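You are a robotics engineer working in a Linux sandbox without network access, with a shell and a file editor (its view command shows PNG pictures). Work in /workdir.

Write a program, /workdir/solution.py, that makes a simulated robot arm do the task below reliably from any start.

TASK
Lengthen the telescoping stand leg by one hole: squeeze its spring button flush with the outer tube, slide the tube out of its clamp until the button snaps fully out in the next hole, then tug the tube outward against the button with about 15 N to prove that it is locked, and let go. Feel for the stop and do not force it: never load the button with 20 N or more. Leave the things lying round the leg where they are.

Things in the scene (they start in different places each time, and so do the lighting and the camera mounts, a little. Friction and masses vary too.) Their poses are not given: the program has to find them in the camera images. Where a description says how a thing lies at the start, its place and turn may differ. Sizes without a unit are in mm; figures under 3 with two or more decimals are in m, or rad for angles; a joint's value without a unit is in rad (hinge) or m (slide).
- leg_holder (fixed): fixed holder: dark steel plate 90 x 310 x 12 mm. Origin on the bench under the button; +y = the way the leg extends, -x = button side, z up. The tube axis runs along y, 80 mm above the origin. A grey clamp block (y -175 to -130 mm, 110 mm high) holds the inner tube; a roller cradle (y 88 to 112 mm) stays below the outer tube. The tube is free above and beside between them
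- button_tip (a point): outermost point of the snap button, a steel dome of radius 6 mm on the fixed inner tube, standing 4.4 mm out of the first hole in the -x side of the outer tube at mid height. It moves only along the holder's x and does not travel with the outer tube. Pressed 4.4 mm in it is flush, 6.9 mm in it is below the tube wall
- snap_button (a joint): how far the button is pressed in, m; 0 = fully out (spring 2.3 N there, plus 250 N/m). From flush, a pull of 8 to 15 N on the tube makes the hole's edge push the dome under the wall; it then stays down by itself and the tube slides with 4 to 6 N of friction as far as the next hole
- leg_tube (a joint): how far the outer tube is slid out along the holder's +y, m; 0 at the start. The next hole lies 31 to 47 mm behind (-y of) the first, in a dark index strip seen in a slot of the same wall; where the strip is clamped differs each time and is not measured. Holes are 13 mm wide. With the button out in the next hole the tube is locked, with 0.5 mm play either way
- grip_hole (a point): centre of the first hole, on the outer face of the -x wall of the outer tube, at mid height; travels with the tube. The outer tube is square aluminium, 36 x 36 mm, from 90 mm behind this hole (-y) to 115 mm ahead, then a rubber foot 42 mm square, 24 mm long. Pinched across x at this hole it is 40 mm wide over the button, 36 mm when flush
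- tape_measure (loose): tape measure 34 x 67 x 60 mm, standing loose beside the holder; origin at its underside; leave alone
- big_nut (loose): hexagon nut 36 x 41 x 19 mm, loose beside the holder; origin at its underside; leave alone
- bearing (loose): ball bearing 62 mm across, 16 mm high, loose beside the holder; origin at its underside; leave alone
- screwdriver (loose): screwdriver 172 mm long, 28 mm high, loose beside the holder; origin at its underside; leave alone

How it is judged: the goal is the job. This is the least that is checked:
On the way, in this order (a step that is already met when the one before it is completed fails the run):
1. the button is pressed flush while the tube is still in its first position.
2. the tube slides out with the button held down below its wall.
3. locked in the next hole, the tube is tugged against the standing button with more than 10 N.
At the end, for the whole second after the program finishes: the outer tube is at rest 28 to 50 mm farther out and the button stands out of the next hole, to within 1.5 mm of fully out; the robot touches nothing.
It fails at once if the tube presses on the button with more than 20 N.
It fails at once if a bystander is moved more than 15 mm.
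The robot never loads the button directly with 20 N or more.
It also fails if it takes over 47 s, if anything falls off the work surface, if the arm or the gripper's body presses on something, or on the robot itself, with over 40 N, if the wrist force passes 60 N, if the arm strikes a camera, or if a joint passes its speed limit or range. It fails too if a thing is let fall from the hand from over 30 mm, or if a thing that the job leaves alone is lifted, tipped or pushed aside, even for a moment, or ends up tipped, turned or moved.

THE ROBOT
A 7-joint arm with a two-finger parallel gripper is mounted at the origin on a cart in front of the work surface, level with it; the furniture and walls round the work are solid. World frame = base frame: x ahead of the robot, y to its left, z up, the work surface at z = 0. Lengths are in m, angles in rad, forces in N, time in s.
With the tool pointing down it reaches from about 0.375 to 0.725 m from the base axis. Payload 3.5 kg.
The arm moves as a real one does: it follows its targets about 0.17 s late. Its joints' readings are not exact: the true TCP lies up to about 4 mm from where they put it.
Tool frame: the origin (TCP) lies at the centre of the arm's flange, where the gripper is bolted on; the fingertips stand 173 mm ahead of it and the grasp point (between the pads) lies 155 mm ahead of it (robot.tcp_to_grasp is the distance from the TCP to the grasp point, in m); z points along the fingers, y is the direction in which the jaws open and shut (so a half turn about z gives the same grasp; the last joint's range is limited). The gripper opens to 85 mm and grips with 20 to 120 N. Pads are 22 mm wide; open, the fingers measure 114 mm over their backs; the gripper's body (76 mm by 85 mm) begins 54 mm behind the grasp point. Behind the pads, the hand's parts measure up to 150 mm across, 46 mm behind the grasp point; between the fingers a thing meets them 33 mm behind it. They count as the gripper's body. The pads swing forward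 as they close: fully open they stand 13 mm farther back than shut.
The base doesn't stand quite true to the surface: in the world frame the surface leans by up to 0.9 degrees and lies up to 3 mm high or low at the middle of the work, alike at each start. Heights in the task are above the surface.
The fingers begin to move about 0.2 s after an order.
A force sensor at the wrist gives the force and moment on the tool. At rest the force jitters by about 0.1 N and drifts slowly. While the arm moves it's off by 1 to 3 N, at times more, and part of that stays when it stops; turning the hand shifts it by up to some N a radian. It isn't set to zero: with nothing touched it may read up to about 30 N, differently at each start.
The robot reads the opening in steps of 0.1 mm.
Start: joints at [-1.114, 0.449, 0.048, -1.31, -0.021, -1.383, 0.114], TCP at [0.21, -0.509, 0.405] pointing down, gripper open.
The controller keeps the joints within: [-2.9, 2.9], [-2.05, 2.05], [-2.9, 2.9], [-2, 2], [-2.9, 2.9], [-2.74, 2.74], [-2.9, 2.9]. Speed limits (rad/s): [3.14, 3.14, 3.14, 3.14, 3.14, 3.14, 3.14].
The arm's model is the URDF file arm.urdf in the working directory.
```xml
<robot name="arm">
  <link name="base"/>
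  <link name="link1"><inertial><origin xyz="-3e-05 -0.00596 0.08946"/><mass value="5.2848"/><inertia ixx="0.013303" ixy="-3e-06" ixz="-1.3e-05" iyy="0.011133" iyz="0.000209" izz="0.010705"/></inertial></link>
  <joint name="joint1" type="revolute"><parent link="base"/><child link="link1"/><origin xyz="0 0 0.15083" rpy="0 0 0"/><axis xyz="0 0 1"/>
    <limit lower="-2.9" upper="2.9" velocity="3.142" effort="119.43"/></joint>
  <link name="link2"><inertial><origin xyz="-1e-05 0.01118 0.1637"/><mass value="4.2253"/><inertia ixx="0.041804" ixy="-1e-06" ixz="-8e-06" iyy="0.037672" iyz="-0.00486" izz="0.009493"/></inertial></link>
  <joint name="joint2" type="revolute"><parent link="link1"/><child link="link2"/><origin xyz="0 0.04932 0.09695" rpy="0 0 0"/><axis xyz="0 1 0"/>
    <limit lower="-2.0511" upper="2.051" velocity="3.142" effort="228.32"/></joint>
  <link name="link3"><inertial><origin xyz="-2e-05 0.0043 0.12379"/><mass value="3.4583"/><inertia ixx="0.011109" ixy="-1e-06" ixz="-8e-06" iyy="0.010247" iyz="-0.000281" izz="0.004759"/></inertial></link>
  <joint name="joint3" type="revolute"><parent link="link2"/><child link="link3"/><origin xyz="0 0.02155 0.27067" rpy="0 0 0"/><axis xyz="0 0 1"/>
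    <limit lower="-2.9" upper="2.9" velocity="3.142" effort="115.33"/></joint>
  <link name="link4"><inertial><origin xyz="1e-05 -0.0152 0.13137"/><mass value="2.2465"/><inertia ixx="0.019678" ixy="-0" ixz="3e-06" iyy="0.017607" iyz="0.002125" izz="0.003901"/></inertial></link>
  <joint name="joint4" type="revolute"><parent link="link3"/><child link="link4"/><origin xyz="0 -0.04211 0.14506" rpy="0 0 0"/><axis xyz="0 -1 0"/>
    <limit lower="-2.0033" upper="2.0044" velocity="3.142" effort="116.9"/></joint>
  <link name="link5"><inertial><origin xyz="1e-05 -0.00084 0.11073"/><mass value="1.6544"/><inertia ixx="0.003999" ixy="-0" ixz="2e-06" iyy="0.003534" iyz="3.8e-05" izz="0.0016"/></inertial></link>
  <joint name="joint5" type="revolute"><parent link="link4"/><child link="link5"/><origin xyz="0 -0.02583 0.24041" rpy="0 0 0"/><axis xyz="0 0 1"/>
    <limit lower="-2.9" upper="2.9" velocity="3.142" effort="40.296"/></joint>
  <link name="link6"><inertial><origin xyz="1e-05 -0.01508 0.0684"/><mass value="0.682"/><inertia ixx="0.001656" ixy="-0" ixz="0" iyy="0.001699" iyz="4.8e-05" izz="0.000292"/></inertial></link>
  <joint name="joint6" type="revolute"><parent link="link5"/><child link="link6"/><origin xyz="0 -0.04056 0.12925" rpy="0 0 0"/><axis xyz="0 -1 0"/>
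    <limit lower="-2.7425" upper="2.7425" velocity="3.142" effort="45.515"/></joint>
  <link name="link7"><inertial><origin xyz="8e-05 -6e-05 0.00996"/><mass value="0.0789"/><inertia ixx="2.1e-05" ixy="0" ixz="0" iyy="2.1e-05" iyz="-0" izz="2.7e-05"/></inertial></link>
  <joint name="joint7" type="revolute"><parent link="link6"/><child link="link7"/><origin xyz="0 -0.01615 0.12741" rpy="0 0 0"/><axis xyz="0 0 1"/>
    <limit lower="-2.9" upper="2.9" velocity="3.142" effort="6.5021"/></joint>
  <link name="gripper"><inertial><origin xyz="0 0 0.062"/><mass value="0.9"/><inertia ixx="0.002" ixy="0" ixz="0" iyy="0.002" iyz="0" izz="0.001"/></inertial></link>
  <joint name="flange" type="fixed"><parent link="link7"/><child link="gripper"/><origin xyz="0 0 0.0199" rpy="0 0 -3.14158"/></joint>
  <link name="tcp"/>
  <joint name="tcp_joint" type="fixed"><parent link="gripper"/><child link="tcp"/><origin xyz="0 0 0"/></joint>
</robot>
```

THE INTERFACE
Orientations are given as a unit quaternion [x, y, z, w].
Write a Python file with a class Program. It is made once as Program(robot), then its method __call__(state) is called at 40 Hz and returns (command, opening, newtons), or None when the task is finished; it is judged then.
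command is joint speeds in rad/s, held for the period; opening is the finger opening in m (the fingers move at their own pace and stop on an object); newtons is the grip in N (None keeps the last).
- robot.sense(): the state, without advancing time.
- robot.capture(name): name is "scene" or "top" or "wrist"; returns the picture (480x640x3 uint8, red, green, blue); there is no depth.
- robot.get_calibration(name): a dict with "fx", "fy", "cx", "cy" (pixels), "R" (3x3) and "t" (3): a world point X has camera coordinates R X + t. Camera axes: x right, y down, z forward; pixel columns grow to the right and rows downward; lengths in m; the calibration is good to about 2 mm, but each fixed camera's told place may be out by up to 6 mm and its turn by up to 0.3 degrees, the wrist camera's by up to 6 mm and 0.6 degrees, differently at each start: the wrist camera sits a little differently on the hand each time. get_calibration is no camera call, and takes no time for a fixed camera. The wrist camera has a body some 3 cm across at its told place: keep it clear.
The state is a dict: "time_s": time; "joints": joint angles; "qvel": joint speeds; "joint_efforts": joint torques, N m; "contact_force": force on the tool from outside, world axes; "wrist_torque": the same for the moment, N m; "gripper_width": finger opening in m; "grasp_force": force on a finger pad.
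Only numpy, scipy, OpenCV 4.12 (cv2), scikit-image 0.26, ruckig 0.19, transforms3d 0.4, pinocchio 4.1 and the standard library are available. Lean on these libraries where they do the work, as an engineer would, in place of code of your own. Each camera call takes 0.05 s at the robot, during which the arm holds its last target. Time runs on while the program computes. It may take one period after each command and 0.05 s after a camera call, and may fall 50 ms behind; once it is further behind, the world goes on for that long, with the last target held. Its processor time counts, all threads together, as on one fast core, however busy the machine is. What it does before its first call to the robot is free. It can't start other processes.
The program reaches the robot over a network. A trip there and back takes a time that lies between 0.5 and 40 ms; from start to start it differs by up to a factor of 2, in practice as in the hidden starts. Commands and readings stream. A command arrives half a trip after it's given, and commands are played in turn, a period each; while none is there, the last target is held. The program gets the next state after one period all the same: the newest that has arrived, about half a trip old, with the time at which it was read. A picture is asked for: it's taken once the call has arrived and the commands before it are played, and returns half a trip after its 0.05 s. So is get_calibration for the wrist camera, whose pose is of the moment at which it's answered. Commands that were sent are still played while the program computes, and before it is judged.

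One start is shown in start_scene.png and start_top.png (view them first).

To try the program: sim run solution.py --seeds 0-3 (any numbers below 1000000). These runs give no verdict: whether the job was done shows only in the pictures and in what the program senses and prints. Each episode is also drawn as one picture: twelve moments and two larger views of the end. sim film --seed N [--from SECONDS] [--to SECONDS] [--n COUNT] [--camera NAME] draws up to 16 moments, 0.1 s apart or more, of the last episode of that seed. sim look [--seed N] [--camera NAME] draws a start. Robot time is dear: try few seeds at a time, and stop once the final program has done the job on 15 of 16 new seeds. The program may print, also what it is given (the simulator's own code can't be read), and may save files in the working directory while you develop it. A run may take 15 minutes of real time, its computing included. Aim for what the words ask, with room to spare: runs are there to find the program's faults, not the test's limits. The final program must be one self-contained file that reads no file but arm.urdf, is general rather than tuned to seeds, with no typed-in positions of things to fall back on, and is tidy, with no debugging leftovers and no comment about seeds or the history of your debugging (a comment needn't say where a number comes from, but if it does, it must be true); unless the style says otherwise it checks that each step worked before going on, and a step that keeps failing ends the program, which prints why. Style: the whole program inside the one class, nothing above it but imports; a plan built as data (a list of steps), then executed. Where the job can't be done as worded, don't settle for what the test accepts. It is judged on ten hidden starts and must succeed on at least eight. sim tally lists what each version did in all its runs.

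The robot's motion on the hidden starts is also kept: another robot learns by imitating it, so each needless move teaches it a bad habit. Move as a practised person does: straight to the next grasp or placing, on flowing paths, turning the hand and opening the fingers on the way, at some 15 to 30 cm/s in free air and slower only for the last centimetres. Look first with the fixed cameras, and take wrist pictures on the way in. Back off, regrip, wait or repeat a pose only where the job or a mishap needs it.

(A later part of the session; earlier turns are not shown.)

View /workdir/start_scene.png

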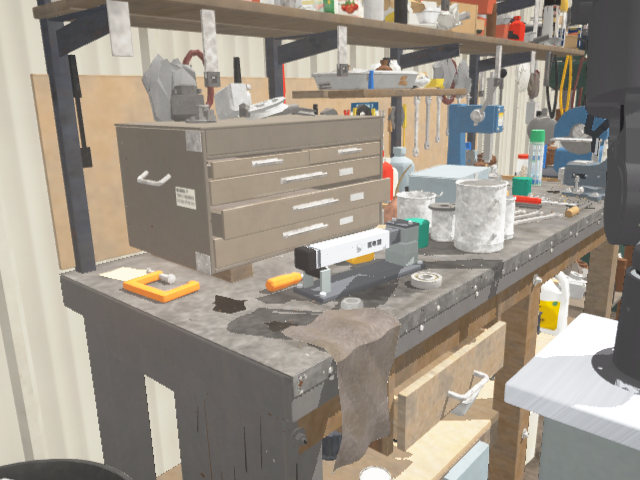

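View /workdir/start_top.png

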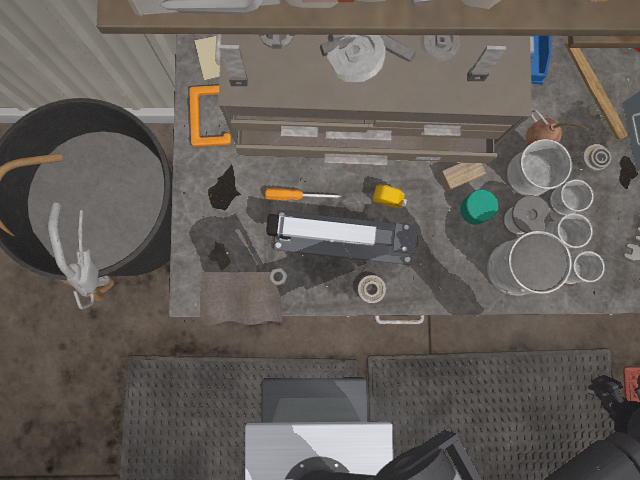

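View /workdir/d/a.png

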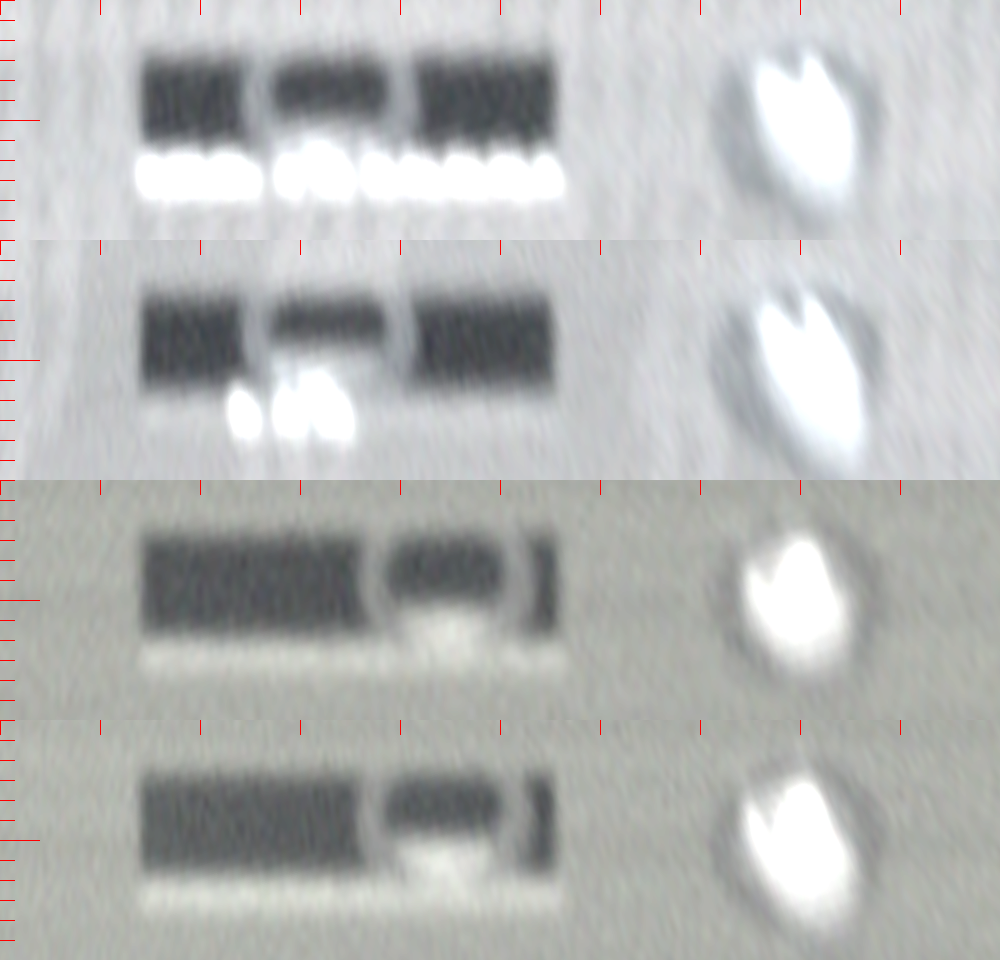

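```bash
cd /workdir; cat > x1.py <<'E'
import cv2, pickle
import numpy as np, pinocchio as pin
from scipy.ndimage import map_coordinates
from scipy.optimize import least_squares
from scipy.interpolate import BSpline
E
sed -n '/^class V/,$p' vis.py >> x1.py
sed -n '3,/return best/p' top.py >> x1.py
cat >> x1.py <<'E'
class Program(V):
    def __init__(s, robot):
        s.r=robot; s.m=pin.buildModelFromUrdf('arm.urdf'); s.d=s.m.createData(); s.f=s.m.getFrameId('tcp')
        s.log=[]; s.pics=[]; s.g=s.run(); s.w=.085; s.ph=''; s.N=50
    def tcp(s,q):
        pin.framesForwardKinematics(s.m,s.d,q); return s.d.oMf[s.f].homogeneous.copy()
    def fk(s,q):
        T=s.tcp(q); return T[:3,3]+.155*T[:3,2],T[:3,:3]
    def step(s,p,R):
        q=s.q.copy()
        for i in range(3):
            p0,R0=s.fk(q); J=pin.computeFrameJacobian(s.m,s.d,q,s.f,pin.LOCAL_WORLD_ALIGNED)
            e=np.r_[(p-.155*R[:,2])-(p0-.155*R0[:,2]),pin.log3(R@R0.T)]
            q+=np.linalg.pinv(J)@e
        v=(q-s.q)*40; s.q=q; return v,s.w,s.N
    def move(s,p,R,T,extra=0):
        p0,R0=s.fk(s.q); w=pin.log3(R@R0.T); n=int(T*40)
        for i in range(1,n+1+extra):
            t=min(i/n,1); a=t**3*(10-15*t+6*t*t)
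            yield s.step(p0+a*(p-p0),pin.exp3(a*w)@R0)
    def run(s):
        h=.018
        k=s.r.get_calibration('top'); im=s.r.capture('top'); e,x,y,a=find(im,k)[:4]; s.name='d/x_%05d.pkl'%int(abs(k['t'][0])*1e7%1e5)
        yaw=a-np.pi/2; p=np.r_[np.array([x,y,.08])-.007*s.yawed(yaw)[:,1],yaw]
        im=s.r.capture('wrist'); k=s.r.get_calibration('wrist'); T=s.tcp(s.st['joints'])
        c=dict(k,R=k['R']@T[:3,:3],t=k['t']+k['R']@T[:3,3]); E=[]
        for g in (-1,1):
            y=g*.0427; E+=[((.011,y+g*.0015,.128),(.011,y+g*.0015,.154),(1,0,0),14),((-.007,y,.159),(.007,y,.159),(0,0,1),14),((-.011,y,.140),(-.011,y,.155),(-1,0,0),10)]
        A,g=s.fit_edges(im,c,E,[0,0,0,0],(.009,)*3,(.001,.001,.0015),[0,1,2]); c['t']=c['t']+c['R']@A[:3]
        s.q=s.st['joints'].copy(); H=s.yawed(p[3]); F=np.array([[0,-1,0],[-1,0,0],[0,0,-1.]])
        yield from s.move(p[:3]+H@[-.1,0,.11],H@F,2.5,20)
        im=s.r.capture('wrist'); T=np.linalg.inv(s.tcp(s.r.sense()['joints'])); k=dict(c,R=c['R']@T[:3,:3],t=c['t']+c['R']@T[:3,3])
        E=[((h,-.085,h),(h,.03,h),(-1,0,0),30),((-.015,-.09,h),(.015,-.09,h),(0,1,0),20),((-h,-.085,-h),(-h,.05,-h),(0,0,1),30),((-h,-.09,-.014),(-h,-.09,.014),(0,1,0),10),((-h,-.085,h),(-h,.05,h),(1,0,0),20)]
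        p,g=s.fit_edges(im,k,E,p,(.018,.018,.006),(.0015,.0015,.003),[0,1,2,3]); print(p,g); H=s.yawed(p[3]); s.H=H; s.p=p; R=H@F
        yield from s.move(p[:3]+H@[0,0,.06],R,.8)
        yield from s.move(p[:3],R,.8,20)
        s.ph='tare'; Fs=[]
        for i in range(8): Fs.append(s.st['contact_force']); yield s.step(p[:3],R)
        s.F0=np.mean(Fs,0); o=np.zeros(3); s.ph='close'; s.w=0
        def go(v):
            f=H.T@(s.st['contact_force']-s.F0)
            o[1]+=v/40
            o[[0,2]]+=np.clip((f-np.clip(f,-1.5,1.5))[[0,2]]*.00015,-.004,.004)/40
            return s.step(p[:3]+H@o,R)
        pull=lambda: -(H.T@(s.st['contact_force']-s.F0))[1]
        for i in range(80): yield go(0)
        s.ph='slide'
        while o[1]<.052:
            if pull()>(19 if o[1]<.02 else 12): break
            yield go(.003 if o[1]<.012 else .01 if o[1]<.028 else .002)
        s.ph='hold'
        for i in range(30): yield go(0)
        s.ph='tug'
        while pull()<17 and o[1]<.054: yield go(.0005)
        s.ph='hold2'
        for i in range(30): yield go(0)
        s.ph='back'
        for i in range(40): yield go(-.001 if pull()>3 else 0)
        s.w=.085; s.ph='open'
        for i in range(30): yield go(0)
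        yield from s.move(p[:3]+H@(o+[0,0,.06]),R,.8,10)
    def __call__(s,st):
        s.st=st; c=next(s.g,None); s.log.append((st,s.q.copy(),s.ph))
        if c is None: pickle.dump((s.log,s.p,s.H,s.F0),open(s.name,'wb'))
        return c
E
cat > pl.py <<'E'
import pickle,sys,numpy as np,kin
import matplotlib; matplotlib.use('Agg'); import matplotlib.pyplot as plt
fs=sys.argv[1:]; fig,ax=plt.subplots(4,len(fs),figsize=(9*len(fs),13),squeeze=False)
for j,f in enumerate(fs):
    log,p,H,F0=pickle.load(open(f,'rb'))[:4]
    i0=[i for i,l in enumerate(log) if l[2] in('tare','pinch')][0]-20; log=log[i0:]
    g=lambda q:(lambda T:H.T@(T[:3,3]+.155*T[:3,2]-p[:3]))(kin.fk(q))*1e3
    t=np.array([l[0]['time_s'] for l in log]); F=np.array([H.T@(l[0]['contact_force']-F0) for l in log]); c=np.array([g(l[1]) for l in log]); m=np.array([g(l[0]['joints']) for l in log])
    ax[0,j].plot(t,F); ax[0,j].set_title(f); ax[1,j].plot(t,c[:,1],t,m[:,1]); ax[1,j].plot(t,[l[0]['gripper_width']*1e3 for l in log],t,[l[0]['grasp_force'] for l in log])
    ax[2,j].plot(t,c-m); ax[2,j].plot(t,c[:,0],'c:',t,c[:,2],'g:'); ax[2,j].set_ylim(-3,4); ax[3,j].plot(m[:,1],-F[:,1],'.-')
    for a in ax[:,j]: a.grid()
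    for i in range(1,len(log)):
        if log[i][2]!=log[i-1][2]: ax[0,j].axvline(t[i],c='k',lw=.5); ax[0,j].text(t[i],3,log[i][2],rotation=90)
plt.tight_layout(); plt.savefig('d/a.png',dpi=90)
E
sim run x1.py --seeds 1; python pl.py d/x_92021.pkl
```

View /workdir/d/a.png

```text
seed 1: ran (29.4 s)
  peaks (forces smoothed over 0.04 s; joint_speed as a share of its limit): {'wrist_N': 17.19, 'joint_speed': 0.32}
  printed:
    [ 0.56099793 -0.0104422   0.08272114  0.33962064] [1.  1.  1.  1.  0.9]
seed 1 drawn, picture: /workdir/pics/film_17_1.png
1 run
Traceback (most recent call last):
  File "/workdir/pl.py", line 2, in <module>
    import matplotlib; matplotlib.use('Agg'); import matplotlib.pyplot as plt
    ^^^^^^^^^^^^^^^^^
ModuleNotFoundError: No module named 'matplotlib'
```

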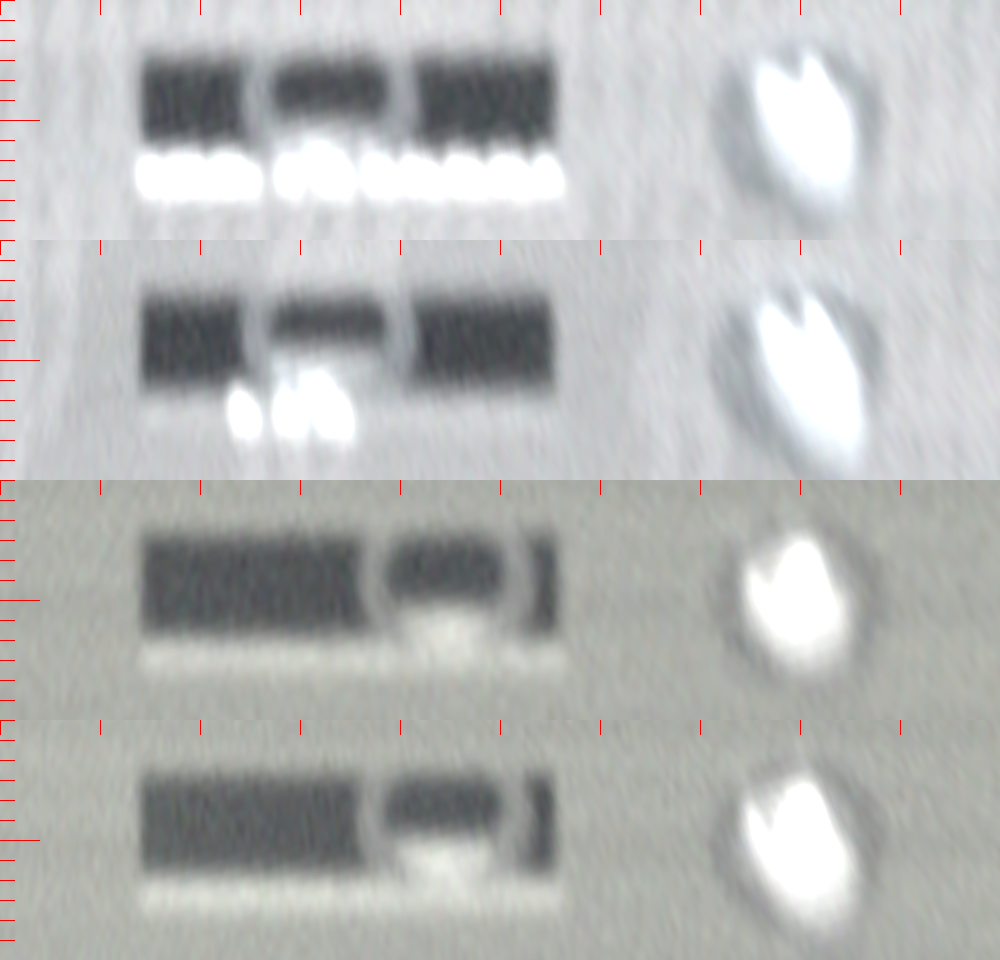

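```bash
cd /workdir; cat > pl.py <<'E'
import pickle,sys,numpy as np,kin,cv2
C=[(200,0,0),(0,0,220),(0,150,0),(0,140,220),(160,0,160),(160,160,0)]
def panel(series,yl,ys,xs,W,Hh=330,marks=(),title=''):
    im=np.full((Hh,W,3),255,np.uint8); x0=min(s[0].min() for s in series); x1=max(s[0].max() for s in series)
    X=lambda x:30+(x-x0)/(x1-x0)*(W-35); Y=lambda y:Hh-15-(y-yl[0])/(yl[1]-yl[0])*(Hh-20)
    for y in np.arange(yl[0],yl[1]+1e-6,ys): cv2.line(im,(30,int(Y(y))),(W,int(Y(y))),(215,)*3); cv2.putText(im,'%g'%y,(0,int(Y(y))+4),0,.38,(0,0,0))
    for x in np.arange(np.ceil(x0/xs)*xs,x1,xs): cv2.line(im,(int(X(x)),0),(int(X(x)),Hh-15),(215,)*3); cv2.putText(im,'%g'%x,(int(X(x))-5,Hh-3),0,.38,(0,0,0))
    for i,(x,n) in enumerate(marks): cv2.line(im,(int(X(x)),0),(int(X(x)),Hh),(90,)*3); cv2.putText(im,n,(int(X(x)),25+12*(i%3)),0,.4,(0,0,0))
    for (x,y),c in zip(series,C): cv2.polylines(im,[np.c_[X(x),Y(y)].astype(np.int32)],False,c,1,cv2.LINE_AA)
    cv2.putText(im,title,(40,12),0,.45,(0,0,0)); return im
fs=sys.argv[1:]; cols=[]; W=max(600,1500//len(fs))
for f in fs:
    log,p,H,F0=pickle.load(open(f,'rb'))[:4]
    i0=[i for i,l in enumerate(log) if l[2] in('tare','pinch')][0]-20; log=log[i0:]
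    g=lambda q:(lambda T:H.T@(T[:3,3]+.155*T[:3,2]-p[:3]))(kin.fk(q))*1e3
    t=np.array([l[0]['time_s'] for l in log]); F=-np.array([H.T@(l[0]['contact_force']-F0) for l in log]); c=np.array([g(l[1]) for l in log]); m=np.array([g(l[0]['joints']) for l in log])
    mk=[(t[i],log[i][2]) for i in range(1,len(log)) if log[i][2]!=log[i-1][2]]
    cols.append(np.vstack([panel([(t,F[:,i]) for i in range(3)],(-10,22),2,1,W,400,mk,f+' -F xyz=b,r,g'),
     panel([(t,c[:,1]),(t,m[:,1]),(t,np.array([l[0]['gripper_width']*1e3 for l in log])),(t,np.array([l[0]['grasp_force'] for l in log]))],(0,70),10,1,W,260,title='cmd y, meas y, width, grip'),
     panel([(t,(c-m)[:,i]) for i in range(3)]+[(t,c[:,0]),(t,c[:,2])],(-3,5),1,1,W,260,title='cmd-meas xyz, cmd x(orange), z'),
     panel([(m[:,1],F[:,1]),(c[:,1],F[:,1])],(-4,22),2,2,W,330,title='pull vs meas y, cmd y')]))
cv2.imwrite('d/a.png',np.hstack(cols))
E
python pl.py d/x_92021.pkl
```

View /workdir/d/a.png

View /workdir/pics/film_17_1.png

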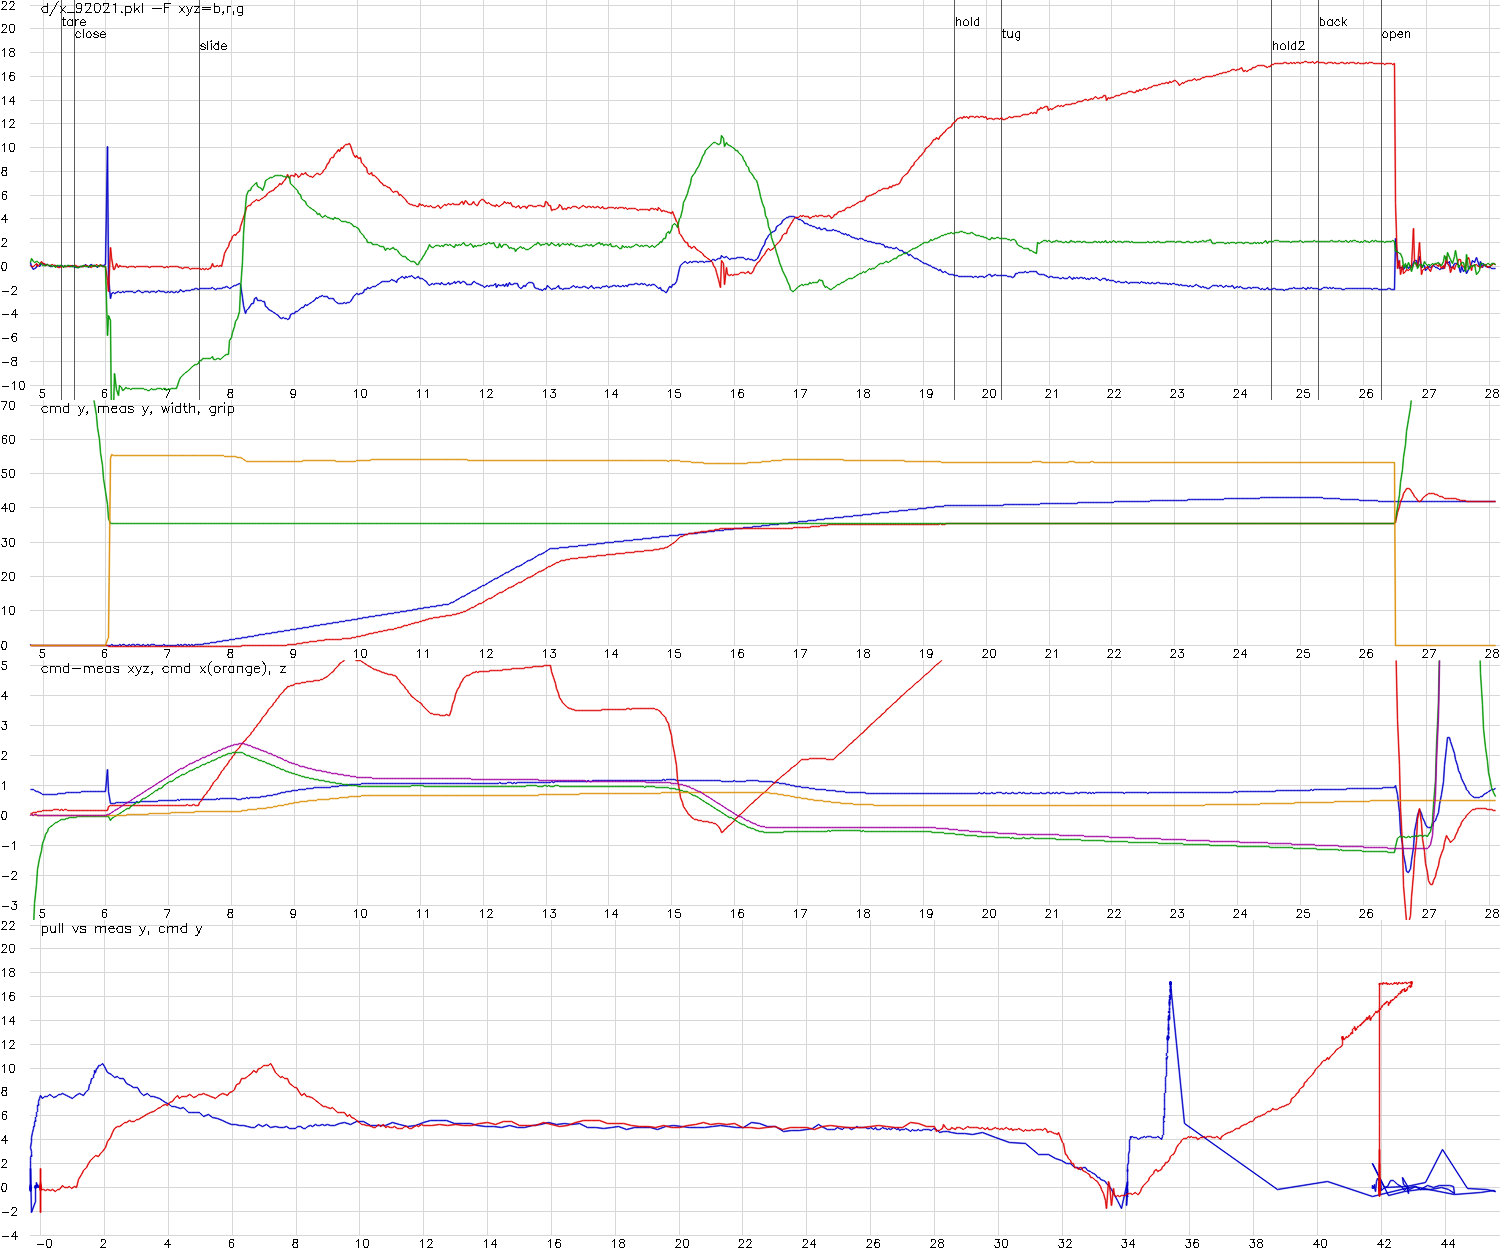

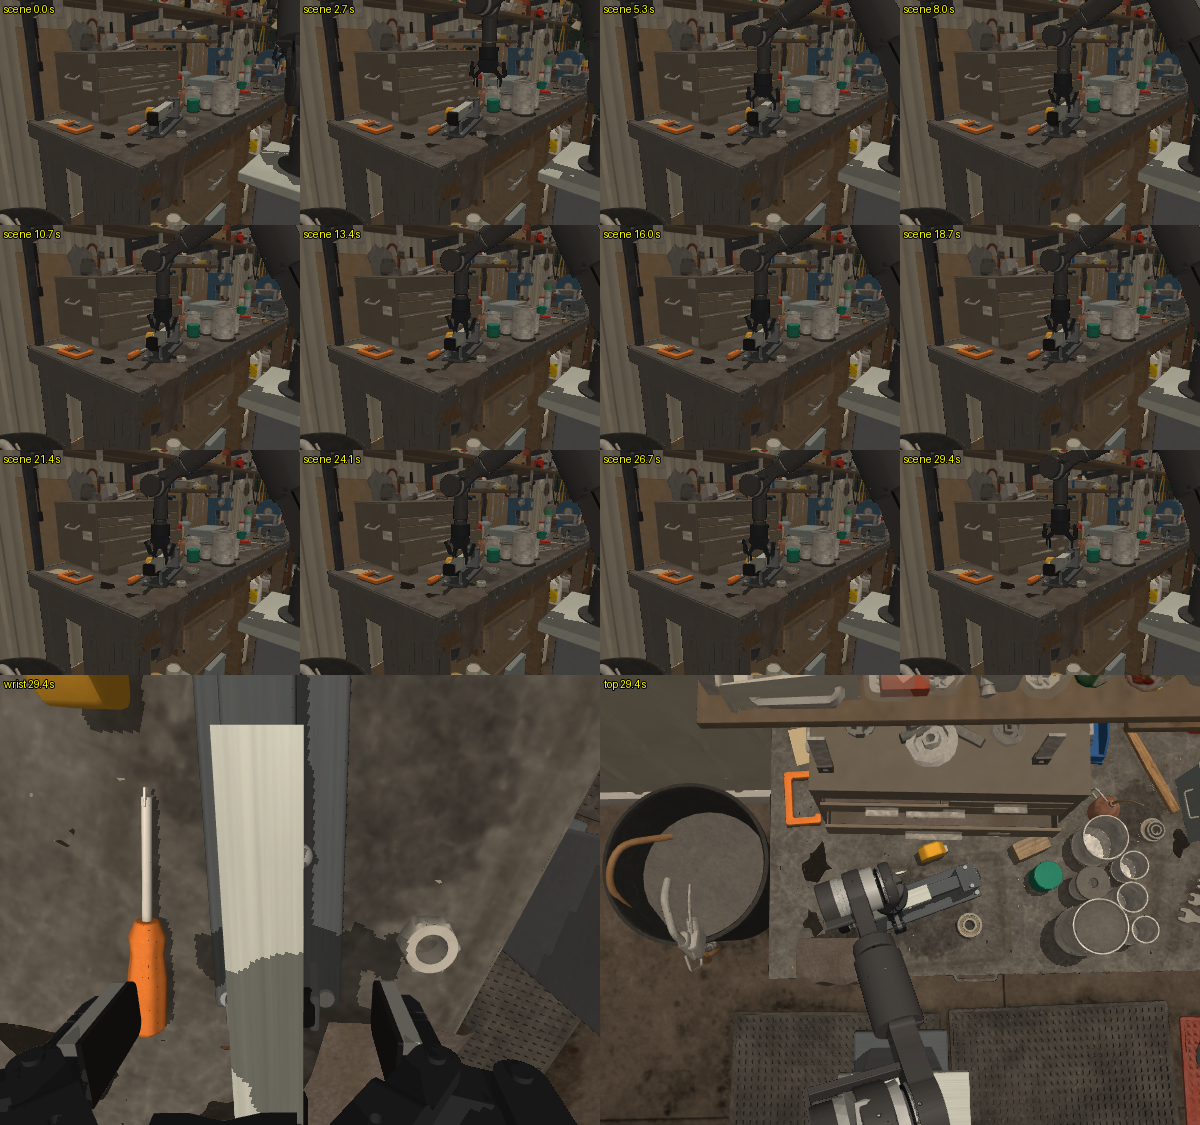

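```bash
cd /workdir; cat > solution.py <<'E'
import inspect
from collections import deque

import cv2
import numpy as np
import pinocchio as pin
import ruckig
from scipy.interpolate import make_interp_spline, BSpline
from scipy.ndimage import map_coordinates
from scipy.optimize import least_squares


class Program:
    """Lengthens the telescoping leg by one hole.

    The top camera finds the tube and a wrist picture on the way in refines its pose. The hand
    pinches the tube over the button, draws it out at a speed that falls as the pull rises, tugs
    it against the button in the next hole, eases off and lets go.

    A pose is (x, y, z, yaw). The leg's frame has the holder's axes and lies on the tube's axis
    at the first hole. Units are m, rad, s and N.
    """

    DT = 1 / 40
    UP = np.array([0.0, 0.0, 1.0])

    # The leg.
    AXIS_HEIGHT = 0.080
    HALF_WIDTH = 0.018
    REAR_END = -0.090
    BARE_LENGTH = 0.194             # of bare aluminium, from the rear end to the dark band at the foot
    NEAREST_HOLE, FARTHEST_HOLE = 0.031, 0.047
    TRAVEL_SLACK = 0.003

    # The hand: fingers down, jaws across the tube, camera on the clamp's side.
    TOOL_IN_LEG = np.array([[0.0, -1.0, 0.0], [-1.0, 0.0, 0.0], [0.0, 0.0, -1.0]])
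    PAD_HALF_WIDTH, PAD_RUBBER, OPEN_PAD_TIP = 0.011, 0.0015, 0.159
    OPENING = 0.064
    GRIP = 60.0
    LOOK_HEIGHT = 0.105             # of the grasp point over the tube's axis
    CLEAR_HEIGHT = 0.060
    EXPOSURE_LEAD = 0.05            # a picture is this much older than the state that follows it

    # Motion.
    FREE_SPEED, NEAR_SPEED = 0.30, 0.15
    JOINT_SPEED = 2.5
    BUMP = 20.0

    # Pulls as felt at the wrist. The slide's friction may take up to about 5 N of a pull, so
    # the tug puts 12 to 17 N on the button.
    TUG = 16.6
    PULL_LIMIT = 18.0
    STOP_PULL = 10.0
    PULL_GAIN = 0.0006              # m/s for each N left below the limit

    def __init__(self, robot):
        cv2.setNumThreads(1)
        self.robot = robot
        self.model = pin.buildModelFromUrdf("arm.urdf")
        self.data = self.model.createData()
        self.tcp_frame = self.model.getFrameId("tcp")

        self.state = robot.sense()
        self.joints = np.array(self.state["joints"], float)
        self.place, self.turn = self.hand(self.joints)
        self.velocity = np.zeros(3)
        self.opening = self.state["gripper_width"]
        self.wrist_camera = None    # calibration in the tool frame
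        self.leg = None             # pose of the leg's frame
        self.first_grip = None      # where the hand first held the tube
        self.force_zero = None
        self.holding = False
        self.commands = self.execute(self.make_plan())

    def __call__(self, state):
        self.state = state
        return next(self.commands, None)

    # ------------------------------------------------------------------ plan

    def make_plan(self):
        """Each step has an action, a number of tries and the actions that prepare another try."""
        regrip = [self.ease_off, self.let_go, self.rise_to_look, self.look_at_tube, self.descend]
        steps = [
            ("find the leg", self.find_leg, 3, []),
            ("calibrate the wrist camera", self.calibrate_wrist_camera, 3, []),
            ("fly to the leg", self.fly_to_leg, 1, []),
            ("look at the tube", self.look_at_tube, 3, [self.rise_to_look]),
            ("straddle the tube", self.descend, 2, [self.rise_to_look, self.look_at_tube]),
            ("squeeze the button flush", self.pinch, 2, regrip),
            ("draw the wall over the button", self.unlock, 2, regrip + [self.pinch]),
            ("slide the tube out", self.slide, 2, [self.ease_off]),
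            ("feel for the stop", self.feel_for_stop, 1, []),
            ("tug against the button", self.tug, 2, [self.ease_off, self.feel_for_stop]),
            ("ease off", self.ease_off, 2, []),
            ("let go", self.let_go, 2, []),
            ("withdraw", self.withdraw, 1, []),
        ]
        return [dict(zip(("name", "action", "tries", "recovery"), step)) for step in steps]

    def execute(self, plan):
        for step in plan:
            fault = yield from self.perform([step["action"]])
            for _ in range(step["tries"] - 1):
                if fault:
                    print(f"Trying again to {step['name']}: {fault}.")
                    fault = yield from self.perform(step["recovery"] + [step["action"]])
            if fault:
                print(f"Stopped, could not {step['name']}: {fault}.")
                if self.holding:
                    yield from self.ease_off()
                    yield from self.perform([self.let_go, self.withdraw])
                return
        print("The leg is locked one hole longer.")

    @staticmethod
    def perform(actions):
        """Runs actions in turn. An action returns None if it worked, or else what went wrong."""
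        for action in actions:
            outcome = action()
            fault = (yield from outcome) if inspect.isgenerator(outcome) else outcome
            if fault:
                return fault

    # ------------------------------------------------------------------ steps that look

    def find_leg(self):
        """Finds the bright top of the outer tube in the top camera's picture."""
        camera = self.robot.get_calibration("top")
        image = self.robot.capture("top")
        top = self.AXIS_HEIGHT + self.HALF_WIDTH
        misfit, centre, yaw = min(self.bright_bars(image, camera, top), key=lambda bar: bar[0],
                                  default=(np.inf, None, None))
        if misfit > 2.5:
            return "nothing in the top picture has the tube's shape"

        # Beyond the bar's ends lie the black foot (+y) and the grey inner tube (-y).
        beyond = np.outer(np.linspace(0.014, 0.028, 8) + self.BARE_LENGTH / 2, self.yawed(yaw)[:, 1])
        ahead, behind = (self.sample(self.grey(image), self.project(camera, [*centre, top] + side * beyond))
                         for side in (1, -1))
        if ahead.mean() > behind.mean():
            yaw += np.pi
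        hole = [*centre, self.AXIS_HEIGHT] - (self.REAR_END + self.BARE_LENGTH / 2) * self.yawed(yaw)[:, 1]
        self.leg = np.r_[hole, yaw]

    def calibrate_wrist_camera(self):
        """Corrects the wrist camera's told place by fitting the outline of the open pads."""
        image = self.robot.capture("wrist")
        told = self.robot.get_calibration("wrist")
        state = self.robot.sense()
        camera = self.camera_in(told, self.tcp(state["joints"]))
        x, tip, edges = self.PAD_HALF_WIDTH, self.OPEN_PAD_TIP, []
        for side in (-1, 1):
            face = side * state["gripper_width"] / 2
            back = face + side * self.PAD_RUBBER
            edges += [((x, back, tip - 0.031), (x, back, tip - 0.005), (1, 0, 0), 14),
                      ((-0.007, face, tip), (0.007, face, tip), (0, 0, 1), 14),
                      ((-x, face, tip - 0.019), (-x, face, tip - 0.004), (-1, 0, 0), 10)]
        pose, seen = self.fit_edges(image, camera, edges, np.zeros(4), reach=(0.009, 0.009, 0.009),
                                    pitch=0.001, free=[0, 1, 2])
        if seen.mean() < 0.65:
            return "the pads' outline is not in the wrist picture"
        self.wrist_camera = self.camera_in(camera, pin.SE3(np.eye(3), pose[:3]))

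    def look_at_tube(self):
        """Refines the leg's pose from the tube's edges in a wrist picture."""
        image = self.robot.capture("wrist")
        state = self.robot.sense()
        joints = state["joints"] - self.EXPOSURE_LEAD * state["qvel"]
        camera = self.camera_in(self.wrist_camera, self.tcp(joints).inverse())
        h, rear = self.HALF_WIDTH, self.REAR_END
        edges = [((0.003 - h, rear, h), (h - 0.003, rear, h), (0, 1, 0), 24),
                 ((h, rear + 0.005, h), (h, 0.030, h), (-1, 0, 0), 40),
                 ((-h, rear + 0.005, h), (-h, 0.030, h), (1, 0, 0), 24)]
        eye = self.leg_axes().T @ (-camera["R"].T @ camera["t"] - self.leg[:3])
        if eye[0] < -2 * h:
            edges.append(((-h, rear + 0.005, -h), (-h, 0.030, -h), (0, 0, 1), 24))
        pose, seen = self.fit_edges(image, camera, edges, self.leg, reach=(0.021, 0.021, 0),
                                    pitch=0.001, free=[0, 1, 3])
        if min(seen[0], seen[1]) < 0.5 or seen[2:].max() < 0.3 or abs(pose[3] - self.leg[3]) > 0.06:
            return "the tube's edges are not where the top camera put them"
        self.leg = pose

    # ------------------------------------------------------------------ steps in free air

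    def fly_to_leg(self):
        """Arcs over the bench, turning and narrowing the hand, and arrives on the way down."""
        self.opening = self.OPENING
        hole, start = self.leg[:3], self.place
        back = (start - hole) * [1, 1, 0]
        away = back / np.linalg.norm(back)
        return self.glide([start - 0.55 * back + 0.02 * self.UP,
                           hole + 0.035 * away + (self.LOOK_HEIGHT + 0.07) * self.UP,
                           hole + 0.010 * away + self.LOOK_HEIGHT * self.UP],
                          self.FREE_SPEED, end_speed=self.NEAR_SPEED)

    def descend(self):
        """Comes in line with the tube above it and lowers the fingers on either side."""
        hole = self.leg[:3]
        lead_in = [self.place + 0.12 * self.velocity] if self.velocity.any() else []
        return self.glide(lead_in + [hole + height * self.UP for height in (0.065, 0.045, 0.025, 0.0)],
                          self.NEAR_SPEED, turn_share=0.6)

    def rise_to_look(self):
        self.velocity = np.zeros(3)
        goal = np.r_[self.place[:2], self.leg[2] + self.LOOK_HEIGHT + 0.02]
        fault = yield from self.glide([goal], self.NEAR_SPEED, guarded=False)
        yield from self.wait(0.3)
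        return fault

    def withdraw(self):
        fault = yield from self.glide([self.place + self.CLEAR_HEIGHT * self.UP], self.NEAR_SPEED)
        yield from self.wait(0.1)
        if self.hand(self.state["joints"])[0][2] < self.leg[2] + 0.7 * self.CLEAR_HEIGHT:
            return "the hand has not risen clear of the tube"
        return fault

    # ------------------------------------------------------------------ steps on the tube

    def pinch(self):
        """Closes gently over the button, and zeroes the force sensor just before the pads touch."""
        width = 2 * self.HALF_WIDTH
        untouched = deque([self.state["contact_force"]], maxlen=5)
        self.holding, firm = True, 0
        for _ in self.ticks(2.5):
            if self.state["gripper_width"] > width + 0.013:
                untouched.append(self.state["contact_force"])
            self.force_zero = np.mean(untouched, axis=0)
            self.opening = max(self.opening - 0.05 * self.DT, width / 2)
            yield self.draw(0.0)
            firm = firm + 1 if self.state["grasp_force"] > 0.7 * self.GRIP else 0
            if firm >= 4:
                break
        else:
            return "the fingers found nothing firm to hold"
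        if abs(self.state["gripper_width"] - width + 0.0005) > 0.0015:
            return f"the fingers stopped {1000 * self.state['gripper_width']:.1f} mm apart"
        if self.first_grip is None:
            self.first_grip = self.hand(self.state["joints"])[0]

    def unlock(self):
        """Pulls until the hole's edge has pushed the dome under the wall."""
        for _ in self.ticks(6.0):
            if self.travel() > 0.005:
                return None
            yield self.draw(self.PULL_GAIN * (self.PULL_LIMIT - self.pull()))
        return f"the tube does not give at {self.pull():.1f} N"

    def slide(self):
        """Covers briskly the stretch in which no hole can lie."""
        for _ in self.ticks(4.0):
            if self.travel(self.place) > self.NEAREST_HOLE - self.TRAVEL_SLACK:
                return None
            spare = self.PULL_LIMIT - self.pull()
            yield self.draw(max(self.PULL_GAIN * spare, min(0.004 * (spare - 6), 0.022)))
        return f"the tube sticks {1000 * self.travel():.1f} mm out"

    def feel_for_stop(self):
        """Draws on slowly until the pull rises well above the slide's friction."""
        for _ in self.ticks(8.0):
            travel = self.travel()
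            if travel > self.FARTHEST_HOLE + self.TRAVEL_SLACK:
                break
            if self.pull() > self.STOP_PULL and travel > self.NEAREST_HOLE - self.TRAVEL_SLACK:
                return None
            yield self.draw(self.PULL_GAIN * (self.PULL_LIMIT - self.pull()))
        return f"no lock was felt, with the hand {1000 * self.travel():.1f} mm out"

    def tug(self):
        """Raises the pull to the proof load, holds it a moment and checks that the tube stood."""
        stop, pulls = self.travel(), []
        for _ in self.ticks(5.0):
            if self.travel() - stop > 0.002:
                return "the tube or the grip gave way"
            if pulls or self.pull() > self.TUG - 0.3:
                pulls.append(self.pull())
            if len(pulls) * self.DT > 0.4:
                print(f"The tube stood {np.mean(pulls):.1f} N of pull, {1000 * self.travel():.1f} mm out.")
                return None if np.mean(pulls) > self.TUG - 1 else "the pull did not hold"
            aim = self.TUG if pulls else self.PULL_LIMIT
            yield self.draw(self.PULL_GAIN * (aim - self.pull()))
        return f"the pull only came to {self.pull():.1f} N"

    def ease_off(self):
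        """Takes the strain out of the arm, so that it does not spring when the fingers open."""
        for _ in self.ticks(2.0):
            if self.pull() < 4.0:
                return None
            stretch = self.travel(self.place) - self.travel()
            yield self.draw(-min(0.015, 6 * (stretch + 0.002)))
        return f"the pull stays at {self.pull():.1f} N"

    def let_go(self):
        self.opening, self.velocity = self.OPENING, np.zeros(3)
        for _ in self.ticks(1.5):
            if self.state["gripper_width"] > 2 * self.HALF_WIDTH + 0.014:
                self.holding = False
                return None
            yield self.command()
        return "the fingers do not open"

    # ------------------------------------------------------------------ feeling and moving

    def ticks(self, seconds):
        return range(round(seconds / self.DT))

    def leg_axes(self):
        return self.yawed(self.leg[3])

    def force(self):
        """The force on the hand, in the leg's axes."""
        return self.leg_axes().T @ (self.state["contact_force"] - self.force_zero)

    def pull(self):
        return -self.force()[1]

    def travel(self, place=None):
        """How far along the leg a place (by default the hand's) lies from the first grip."""
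        place = self.hand(self.state["joints"])[0] if place is None else place
        origin = self.leg[:3] if self.first_grip is None else self.first_grip
        return self.leg_axes()[:, 1] @ (place - origin)

    def tcp(self, joints):
        pin.framesForwardKinematics(self.model, self.data, joints)
        return self.data.oMf[self.tcp_frame].copy()

    def hand(self, joints):
        """The grasp point and the tool's axes."""
        tcp = self.tcp(joints)
        return tcp.translation + self.robot.tcp_to_grasp * tcp.rotation[:, 2], tcp.rotation.copy()

    def command(self):
        """The command that takes the joint targets to self.place and self.turn in one period."""
        goal = self.place - self.robot.tcp_to_grasp * self.turn[:, 2]
        joints = self.joints.copy()
        for _ in range(2):
            tcp = self.tcp(joints)
            error = np.r_[goal - tcp.translation, pin.log3(self.turn @ tcp.rotation.T)]
            jacobian = pin.computeFrameJacobian(self.model, self.data, joints, self.tcp_frame,
                                                pin.LOCAL_WORLD_ALIGNED)
            joints += jacobian.T @ np.linalg.solve(jacobian @ jacobian.T + 1e-5 * np.eye(6), error)
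        joints = np.clip(joints, self.model.lowerPositionLimit + 0.05, self.model.upperPositionLimit - 0.05)
        speeds = (joints - self.joints) / self.DT
        speeds /= max(1.0, np.abs(speeds).max() / self.JOINT_SPEED)
        self.joints = self.joints + speeds * self.DT
        return speeds, self.opening, self.GRIP

    def wait(self, seconds):
        for _ in self.ticks(seconds):
            yield self.command()

    def draw(self, speed):
        """One period of motion along the tube, giving way to forces across it."""
        force = self.force()
        velocity = np.clip(0.00015 * (force - np.clip(force, -3, 3)), -0.004, 0.004)
        velocity[1] = min(speed, max(self.velocity @ self.leg_axes()[:, 1], 0.0) + 0.08 * self.DT)
        self.velocity = self.leg_axes() @ velocity
        self.place = self.place + self.velocity * self.DT
        return self.command()

    def glide(self, points, speed, end_speed=0.0, turn_share=0.9, guarded=True):
        """Follows a B-spline from the present place, squaring the hand to the leg on the way."""
        points = np.array([self.place, *points])
        degree = min(3, len(points) - 1)
        knots = np.r_[[0] * degree, np.linspace(0, 1, len(points) - degree + 1), [1] * degree]
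        curve = BSpline(knots, points, degree)(np.linspace(0, 1, 300))
        distance = np.r_[0, np.cumsum(np.linalg.norm(np.diff(curve, axis=0), axis=1))]
        length = distance[-1]
        if length < 0.001:
            return None
        path = make_interp_spline(distance, curve, k=1)

        request, timing = ruckig.InputParameter(1), ruckig.Trajectory(1)
        request.current_position, request.current_velocity = [0.0], [np.linalg.norm(self.velocity)]
        request.target_position, request.target_velocity = [length], [end_speed]
        request.max_velocity, request.max_acceleration, request.max_jerk = [speed], [2 * speed], [12 * speed]
        ruckig.Ruckig(1).calculate(request, timing)

        first_turn = self.turn
        rotation = pin.log3(self.leg_axes() @ self.TOOL_IN_LEG @ first_turn.T)
        forces = deque(maxlen=12)
        for moment in np.linspace(0, timing.duration, max(2, round(timing.duration / self.DT) + 1))[1:]:
            forces.append(self.state["contact_force"])
            if guarded and np.linalg.norm(forces[-1] - forces[0]) > self.BUMP:
                return "the hand bumped into something"
            (along,), (pace,), _ = timing.at_time(moment)
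            share = min(along / (turn_share * length), 1.0)
            self.place, self.velocity = path(along), pace * path(along, 1)
            self.turn = pin.exp3(share ** 2 * (3 - 2 * share) * rotation) @ first_turn
            yield self.command()
        if not end_speed:
            self.velocity = np.zeros(3)

    # ------------------------------------------------------------------ vision

    @staticmethod
    def yawed(yaw):
        return pin.exp3(np.array([0.0, 0.0, yaw]))

    @staticmethod
    def camera_in(camera, frame):
        """The calibration for points given in another frame."""
        return dict(camera, R=camera["R"] @ frame.rotation, t=camera["t"] + camera["R"] @ frame.translation)

    @staticmethod
    def project(camera, points):
        seen = points @ camera["R"].T + camera["t"]
        return seen[:, :2] / seen[:, 2:] * [camera["fx"], camera["fy"]] + [camera["cx"], camera["cy"]]

    @staticmethod
    def back_project(camera, pixels, height):
        eye = -camera["R"].T @ camera["t"]
        slopes = (pixels - [camera["cx"], camera["cy"]]) / [camera["fx"], camera["fy"]]
        rays = np.c_[slopes, np.ones(len(pixels))] @ camera["R"]
        return eye + rays * (height - eye[2]) / rays[:, 2:]

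    @staticmethod
    def grey(image):
        return cv2.GaussianBlur(cv2.cvtColor(image, cv2.COLOR_RGB2GRAY).astype(np.float32), (0, 0), 0.8)

    @staticmethod
    def sample(picture, pixels):
        return map_coordinates(picture, [pixels[..., 1], pixels[..., 0]], order=1, mode="nearest")

    def bright_bars(self, image, camera, height):
        """Yields (misfit to the tube's top, centre, yaw) for each pale patch, at many thresholds."""
        paleness = cv2.morphologyEx(image.min(axis=2), cv2.MORPH_OPEN, np.ones((5, 5), np.uint8))
        for level in range(80, 245, 12):
            mask = (paleness > level).astype(np.uint8)
            for contour in cv2.findContours(mask, cv2.RETR_LIST, cv2.CHAIN_APPROX_SIMPLE)[0]:
                if cv2.contourArea(contour) < 400:
                    continue
                outline = self.back_project(camera, contour[:, 0], height)[:, :2].astype(np.float32)
                centre, (width, length), degrees = cv2.minAreaRect(outline)
                if width > length:
                    width, length, degrees = length, width, degrees - 90
                misfit = (abs(length - self.BARE_LENGTH) / 0.02 + abs(width - 2 * self.HALF_WIDTH) / 0.008
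                          + (1 - cv2.contourArea(outline) / (width * length)) / 0.15)
                yield misfit, centre, np.radians(degrees)

    def fit_edges(self, image, camera, edges, pose, reach, pitch, free):
        """Fits a model's straight edges to a picture.

        An edge is (start, end, direction to its brighter side, number of samples). Shifts of the
        pose within reach are tried on a grid, then the pose's free parts are refined. Returns the
        pose and, for each edge, the share of its samples that the picture confirms.
        """
        grey = self.grey(image)
        counts = [edge[3] for edge in edges]
        points = np.vstack([np.linspace(start, end, count) for start, end, _, count in edges])
        along = np.repeat([np.subtract(end, start) for start, end, _, _ in edges], counts, axis=0)
        brighter = np.repeat([edge[2] for edge in edges], counts, axis=0)
        pose = np.array(pose, float)

        def pixels(at, offset=0.0):
            return self.project(camera, (points + offset) @ self.yawed(at[3]).T + at[:3])

        def flow(direction):
            return (pixels(pose, 1e-4 * direction) - pixels(pose)) / 1e-4

        def with_free(values):
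            trial = pose.copy()
            trial[free] = values
            return trial

        normal = flow(along)[:, ::-1] * [1, -1]
        normal *= (np.sign(np.sum(normal * flow(brighter), axis=1)) / np.linalg.norm(normal, axis=1))[:, None]

        shifts = np.stack(np.meshgrid(*(np.arange(-r, r + pitch / 2, pitch) for r in reach)), -1).reshape(-1, 3)
        spots = pixels(pose) + np.tensordot(shifts, [flow(axis) for axis in np.eye(3)], 1)
        log_grey = np.log(grey + 10)
        lit, dark = (cv2.remap(log_grey, (spots + step * normal).astype(np.float32), None, cv2.INTER_LINEAR,
                               borderMode=cv2.BORDER_REPLICATE) for step in (2.5, -2.5))
        pose[:3] += self.yawed(pose[3]) @ shifts[np.tanh((lit - dark) / 0.3).sum(axis=1).argmax()]

        for span in (4, 3, 2):
            offsets = np.arange(-span, span + 0.1, 0.25)
            across = pixels(pose)[:, None] + offsets[:, None] * normal[:, None]
            rise = self.sample(grey, across + normal[:, None]) - self.sample(grey, across - normal[:, None])
            peak = rise.argmax(axis=1)
            found = across[np.arange(len(peak)), peak]
            clear = (rise.max(axis=1) > 5) & (peak > 0) & (peak < len(offsets) - 1)

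            def miss(values):
                return clear * np.sum((pixels(with_free(values)) - found) * normal, axis=1)

            pose = with_free(least_squares(miss, pose[free], loss="soft_l1", f_scale=0.5, x_scale=1e-3,
                                           max_nfev=6).x)
        confirmed = clear & (np.abs(miss(pose[free])) < 1.5)
        return pose, np.array([part.mean() for part in np.split(confirmed, np.cumsum(counts)[:-1])])
E
cat > dbg_tail.py <<'E'


import pickle, time
Base = Program
class Program(Base):
    def __init__(s, robot):
        s.log=[]; s.ph=''; s.fits=[]; s.extra={}
        super().__init__(robot)
        s.name='d/r_%05d.pkl'%int(abs(robot.get_calibration('top')['t'][0])*1e7%1e5)
    def perform(s, actions):
        for a in actions:
            s.ph=a.__name__
            f = yield from Base.perform([a])
            if s.ph=='find_leg': s.extra['top']=s.leg
            if f: return f
    def fit_edges(s,image,camera,edges,pose,**k):
        t=time.process_time(); p,seen=super().fit_edges(image,camera,edges,pose,**k)
        print('fit',np.round((p-pose)*1e3,1),np.round(seen,2),round(time.process_time()-t,3)); s.fits.append((image,camera,edges,pose,p,s.robot.sense())); return p,seen
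    def execute(s,plan):
        yield from super().execute(plan)
        s.ph='end'; s.extra['t']=s.state['time_s']
        yield from s.wait(.3)
        s.extra['end']=(s.robot.capture('wrist'),s.camera_in(s.wrist_camera,s.tcp(s.robot.sense()['joints']).inverse()),s.robot.capture('scene'),s.robot.get_calibration('scene'),s.first_grip)
    def __call__(s,st):
        c=super().__call__(st); s.log.append((st,s.joints.copy(),s.ph))
        if c is None: print(s.name); pickle.dump((s.log,s.leg,s.leg_axes(),s.force_zero,s.fits,s.extra),open(s.name,'wb'))
        return c
E
cat solution.py dbg_tail.py > dbg.py; sim run dbg.py --seeds 0-1; python pl.py d/r_41836.pkl d/r_92021.pkl
```

View /workdir/d/a.png

```text
seed 0: ran (15.69 s)
  peaks (forces smoothed over 0.04 s; joint_speed as a share of its limit): {'wrist_N': 18.47, 'joint_speed': 0.42}
  printed:
    fit [-3.2  2.  -2.5  0. ] [1. 1. 1. 1. 1. 1.] 0.032
    fit [-2.8  4.   0.   6.8] [0.96 1.   1.  ] 0.022
    The tube stood 16.7 N of pull, 47.2 mm out.
    The leg is locked one hole longer.
    d/r_41836.pkl
seed 1: ran (13.64 s)
  peaks (forces smoothed over 0.04 s; joint_speed as a share of its limit): {'wrist_N': 18.86, 'joint_speed': 0.24}
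  printed:
    fit [-2.4 -3.9 -1.3  0. ] [1. 1. 1. 1. 1. 1.] 0.033
    fit [ 3.8 -2.3  0.   7.6] [1.   1.   1.   0.92] 0.025
    The tube stood 16.4 N of pull, 35.7 mm out.
    The leg is locked one hole longer.
    d/r_92021.pkl
seed 0 drawn, picture: /workdir/pics/film_19_0.png
seed 1 drawn, picture: /workdir/pics/film_19_1.png
2 run
```

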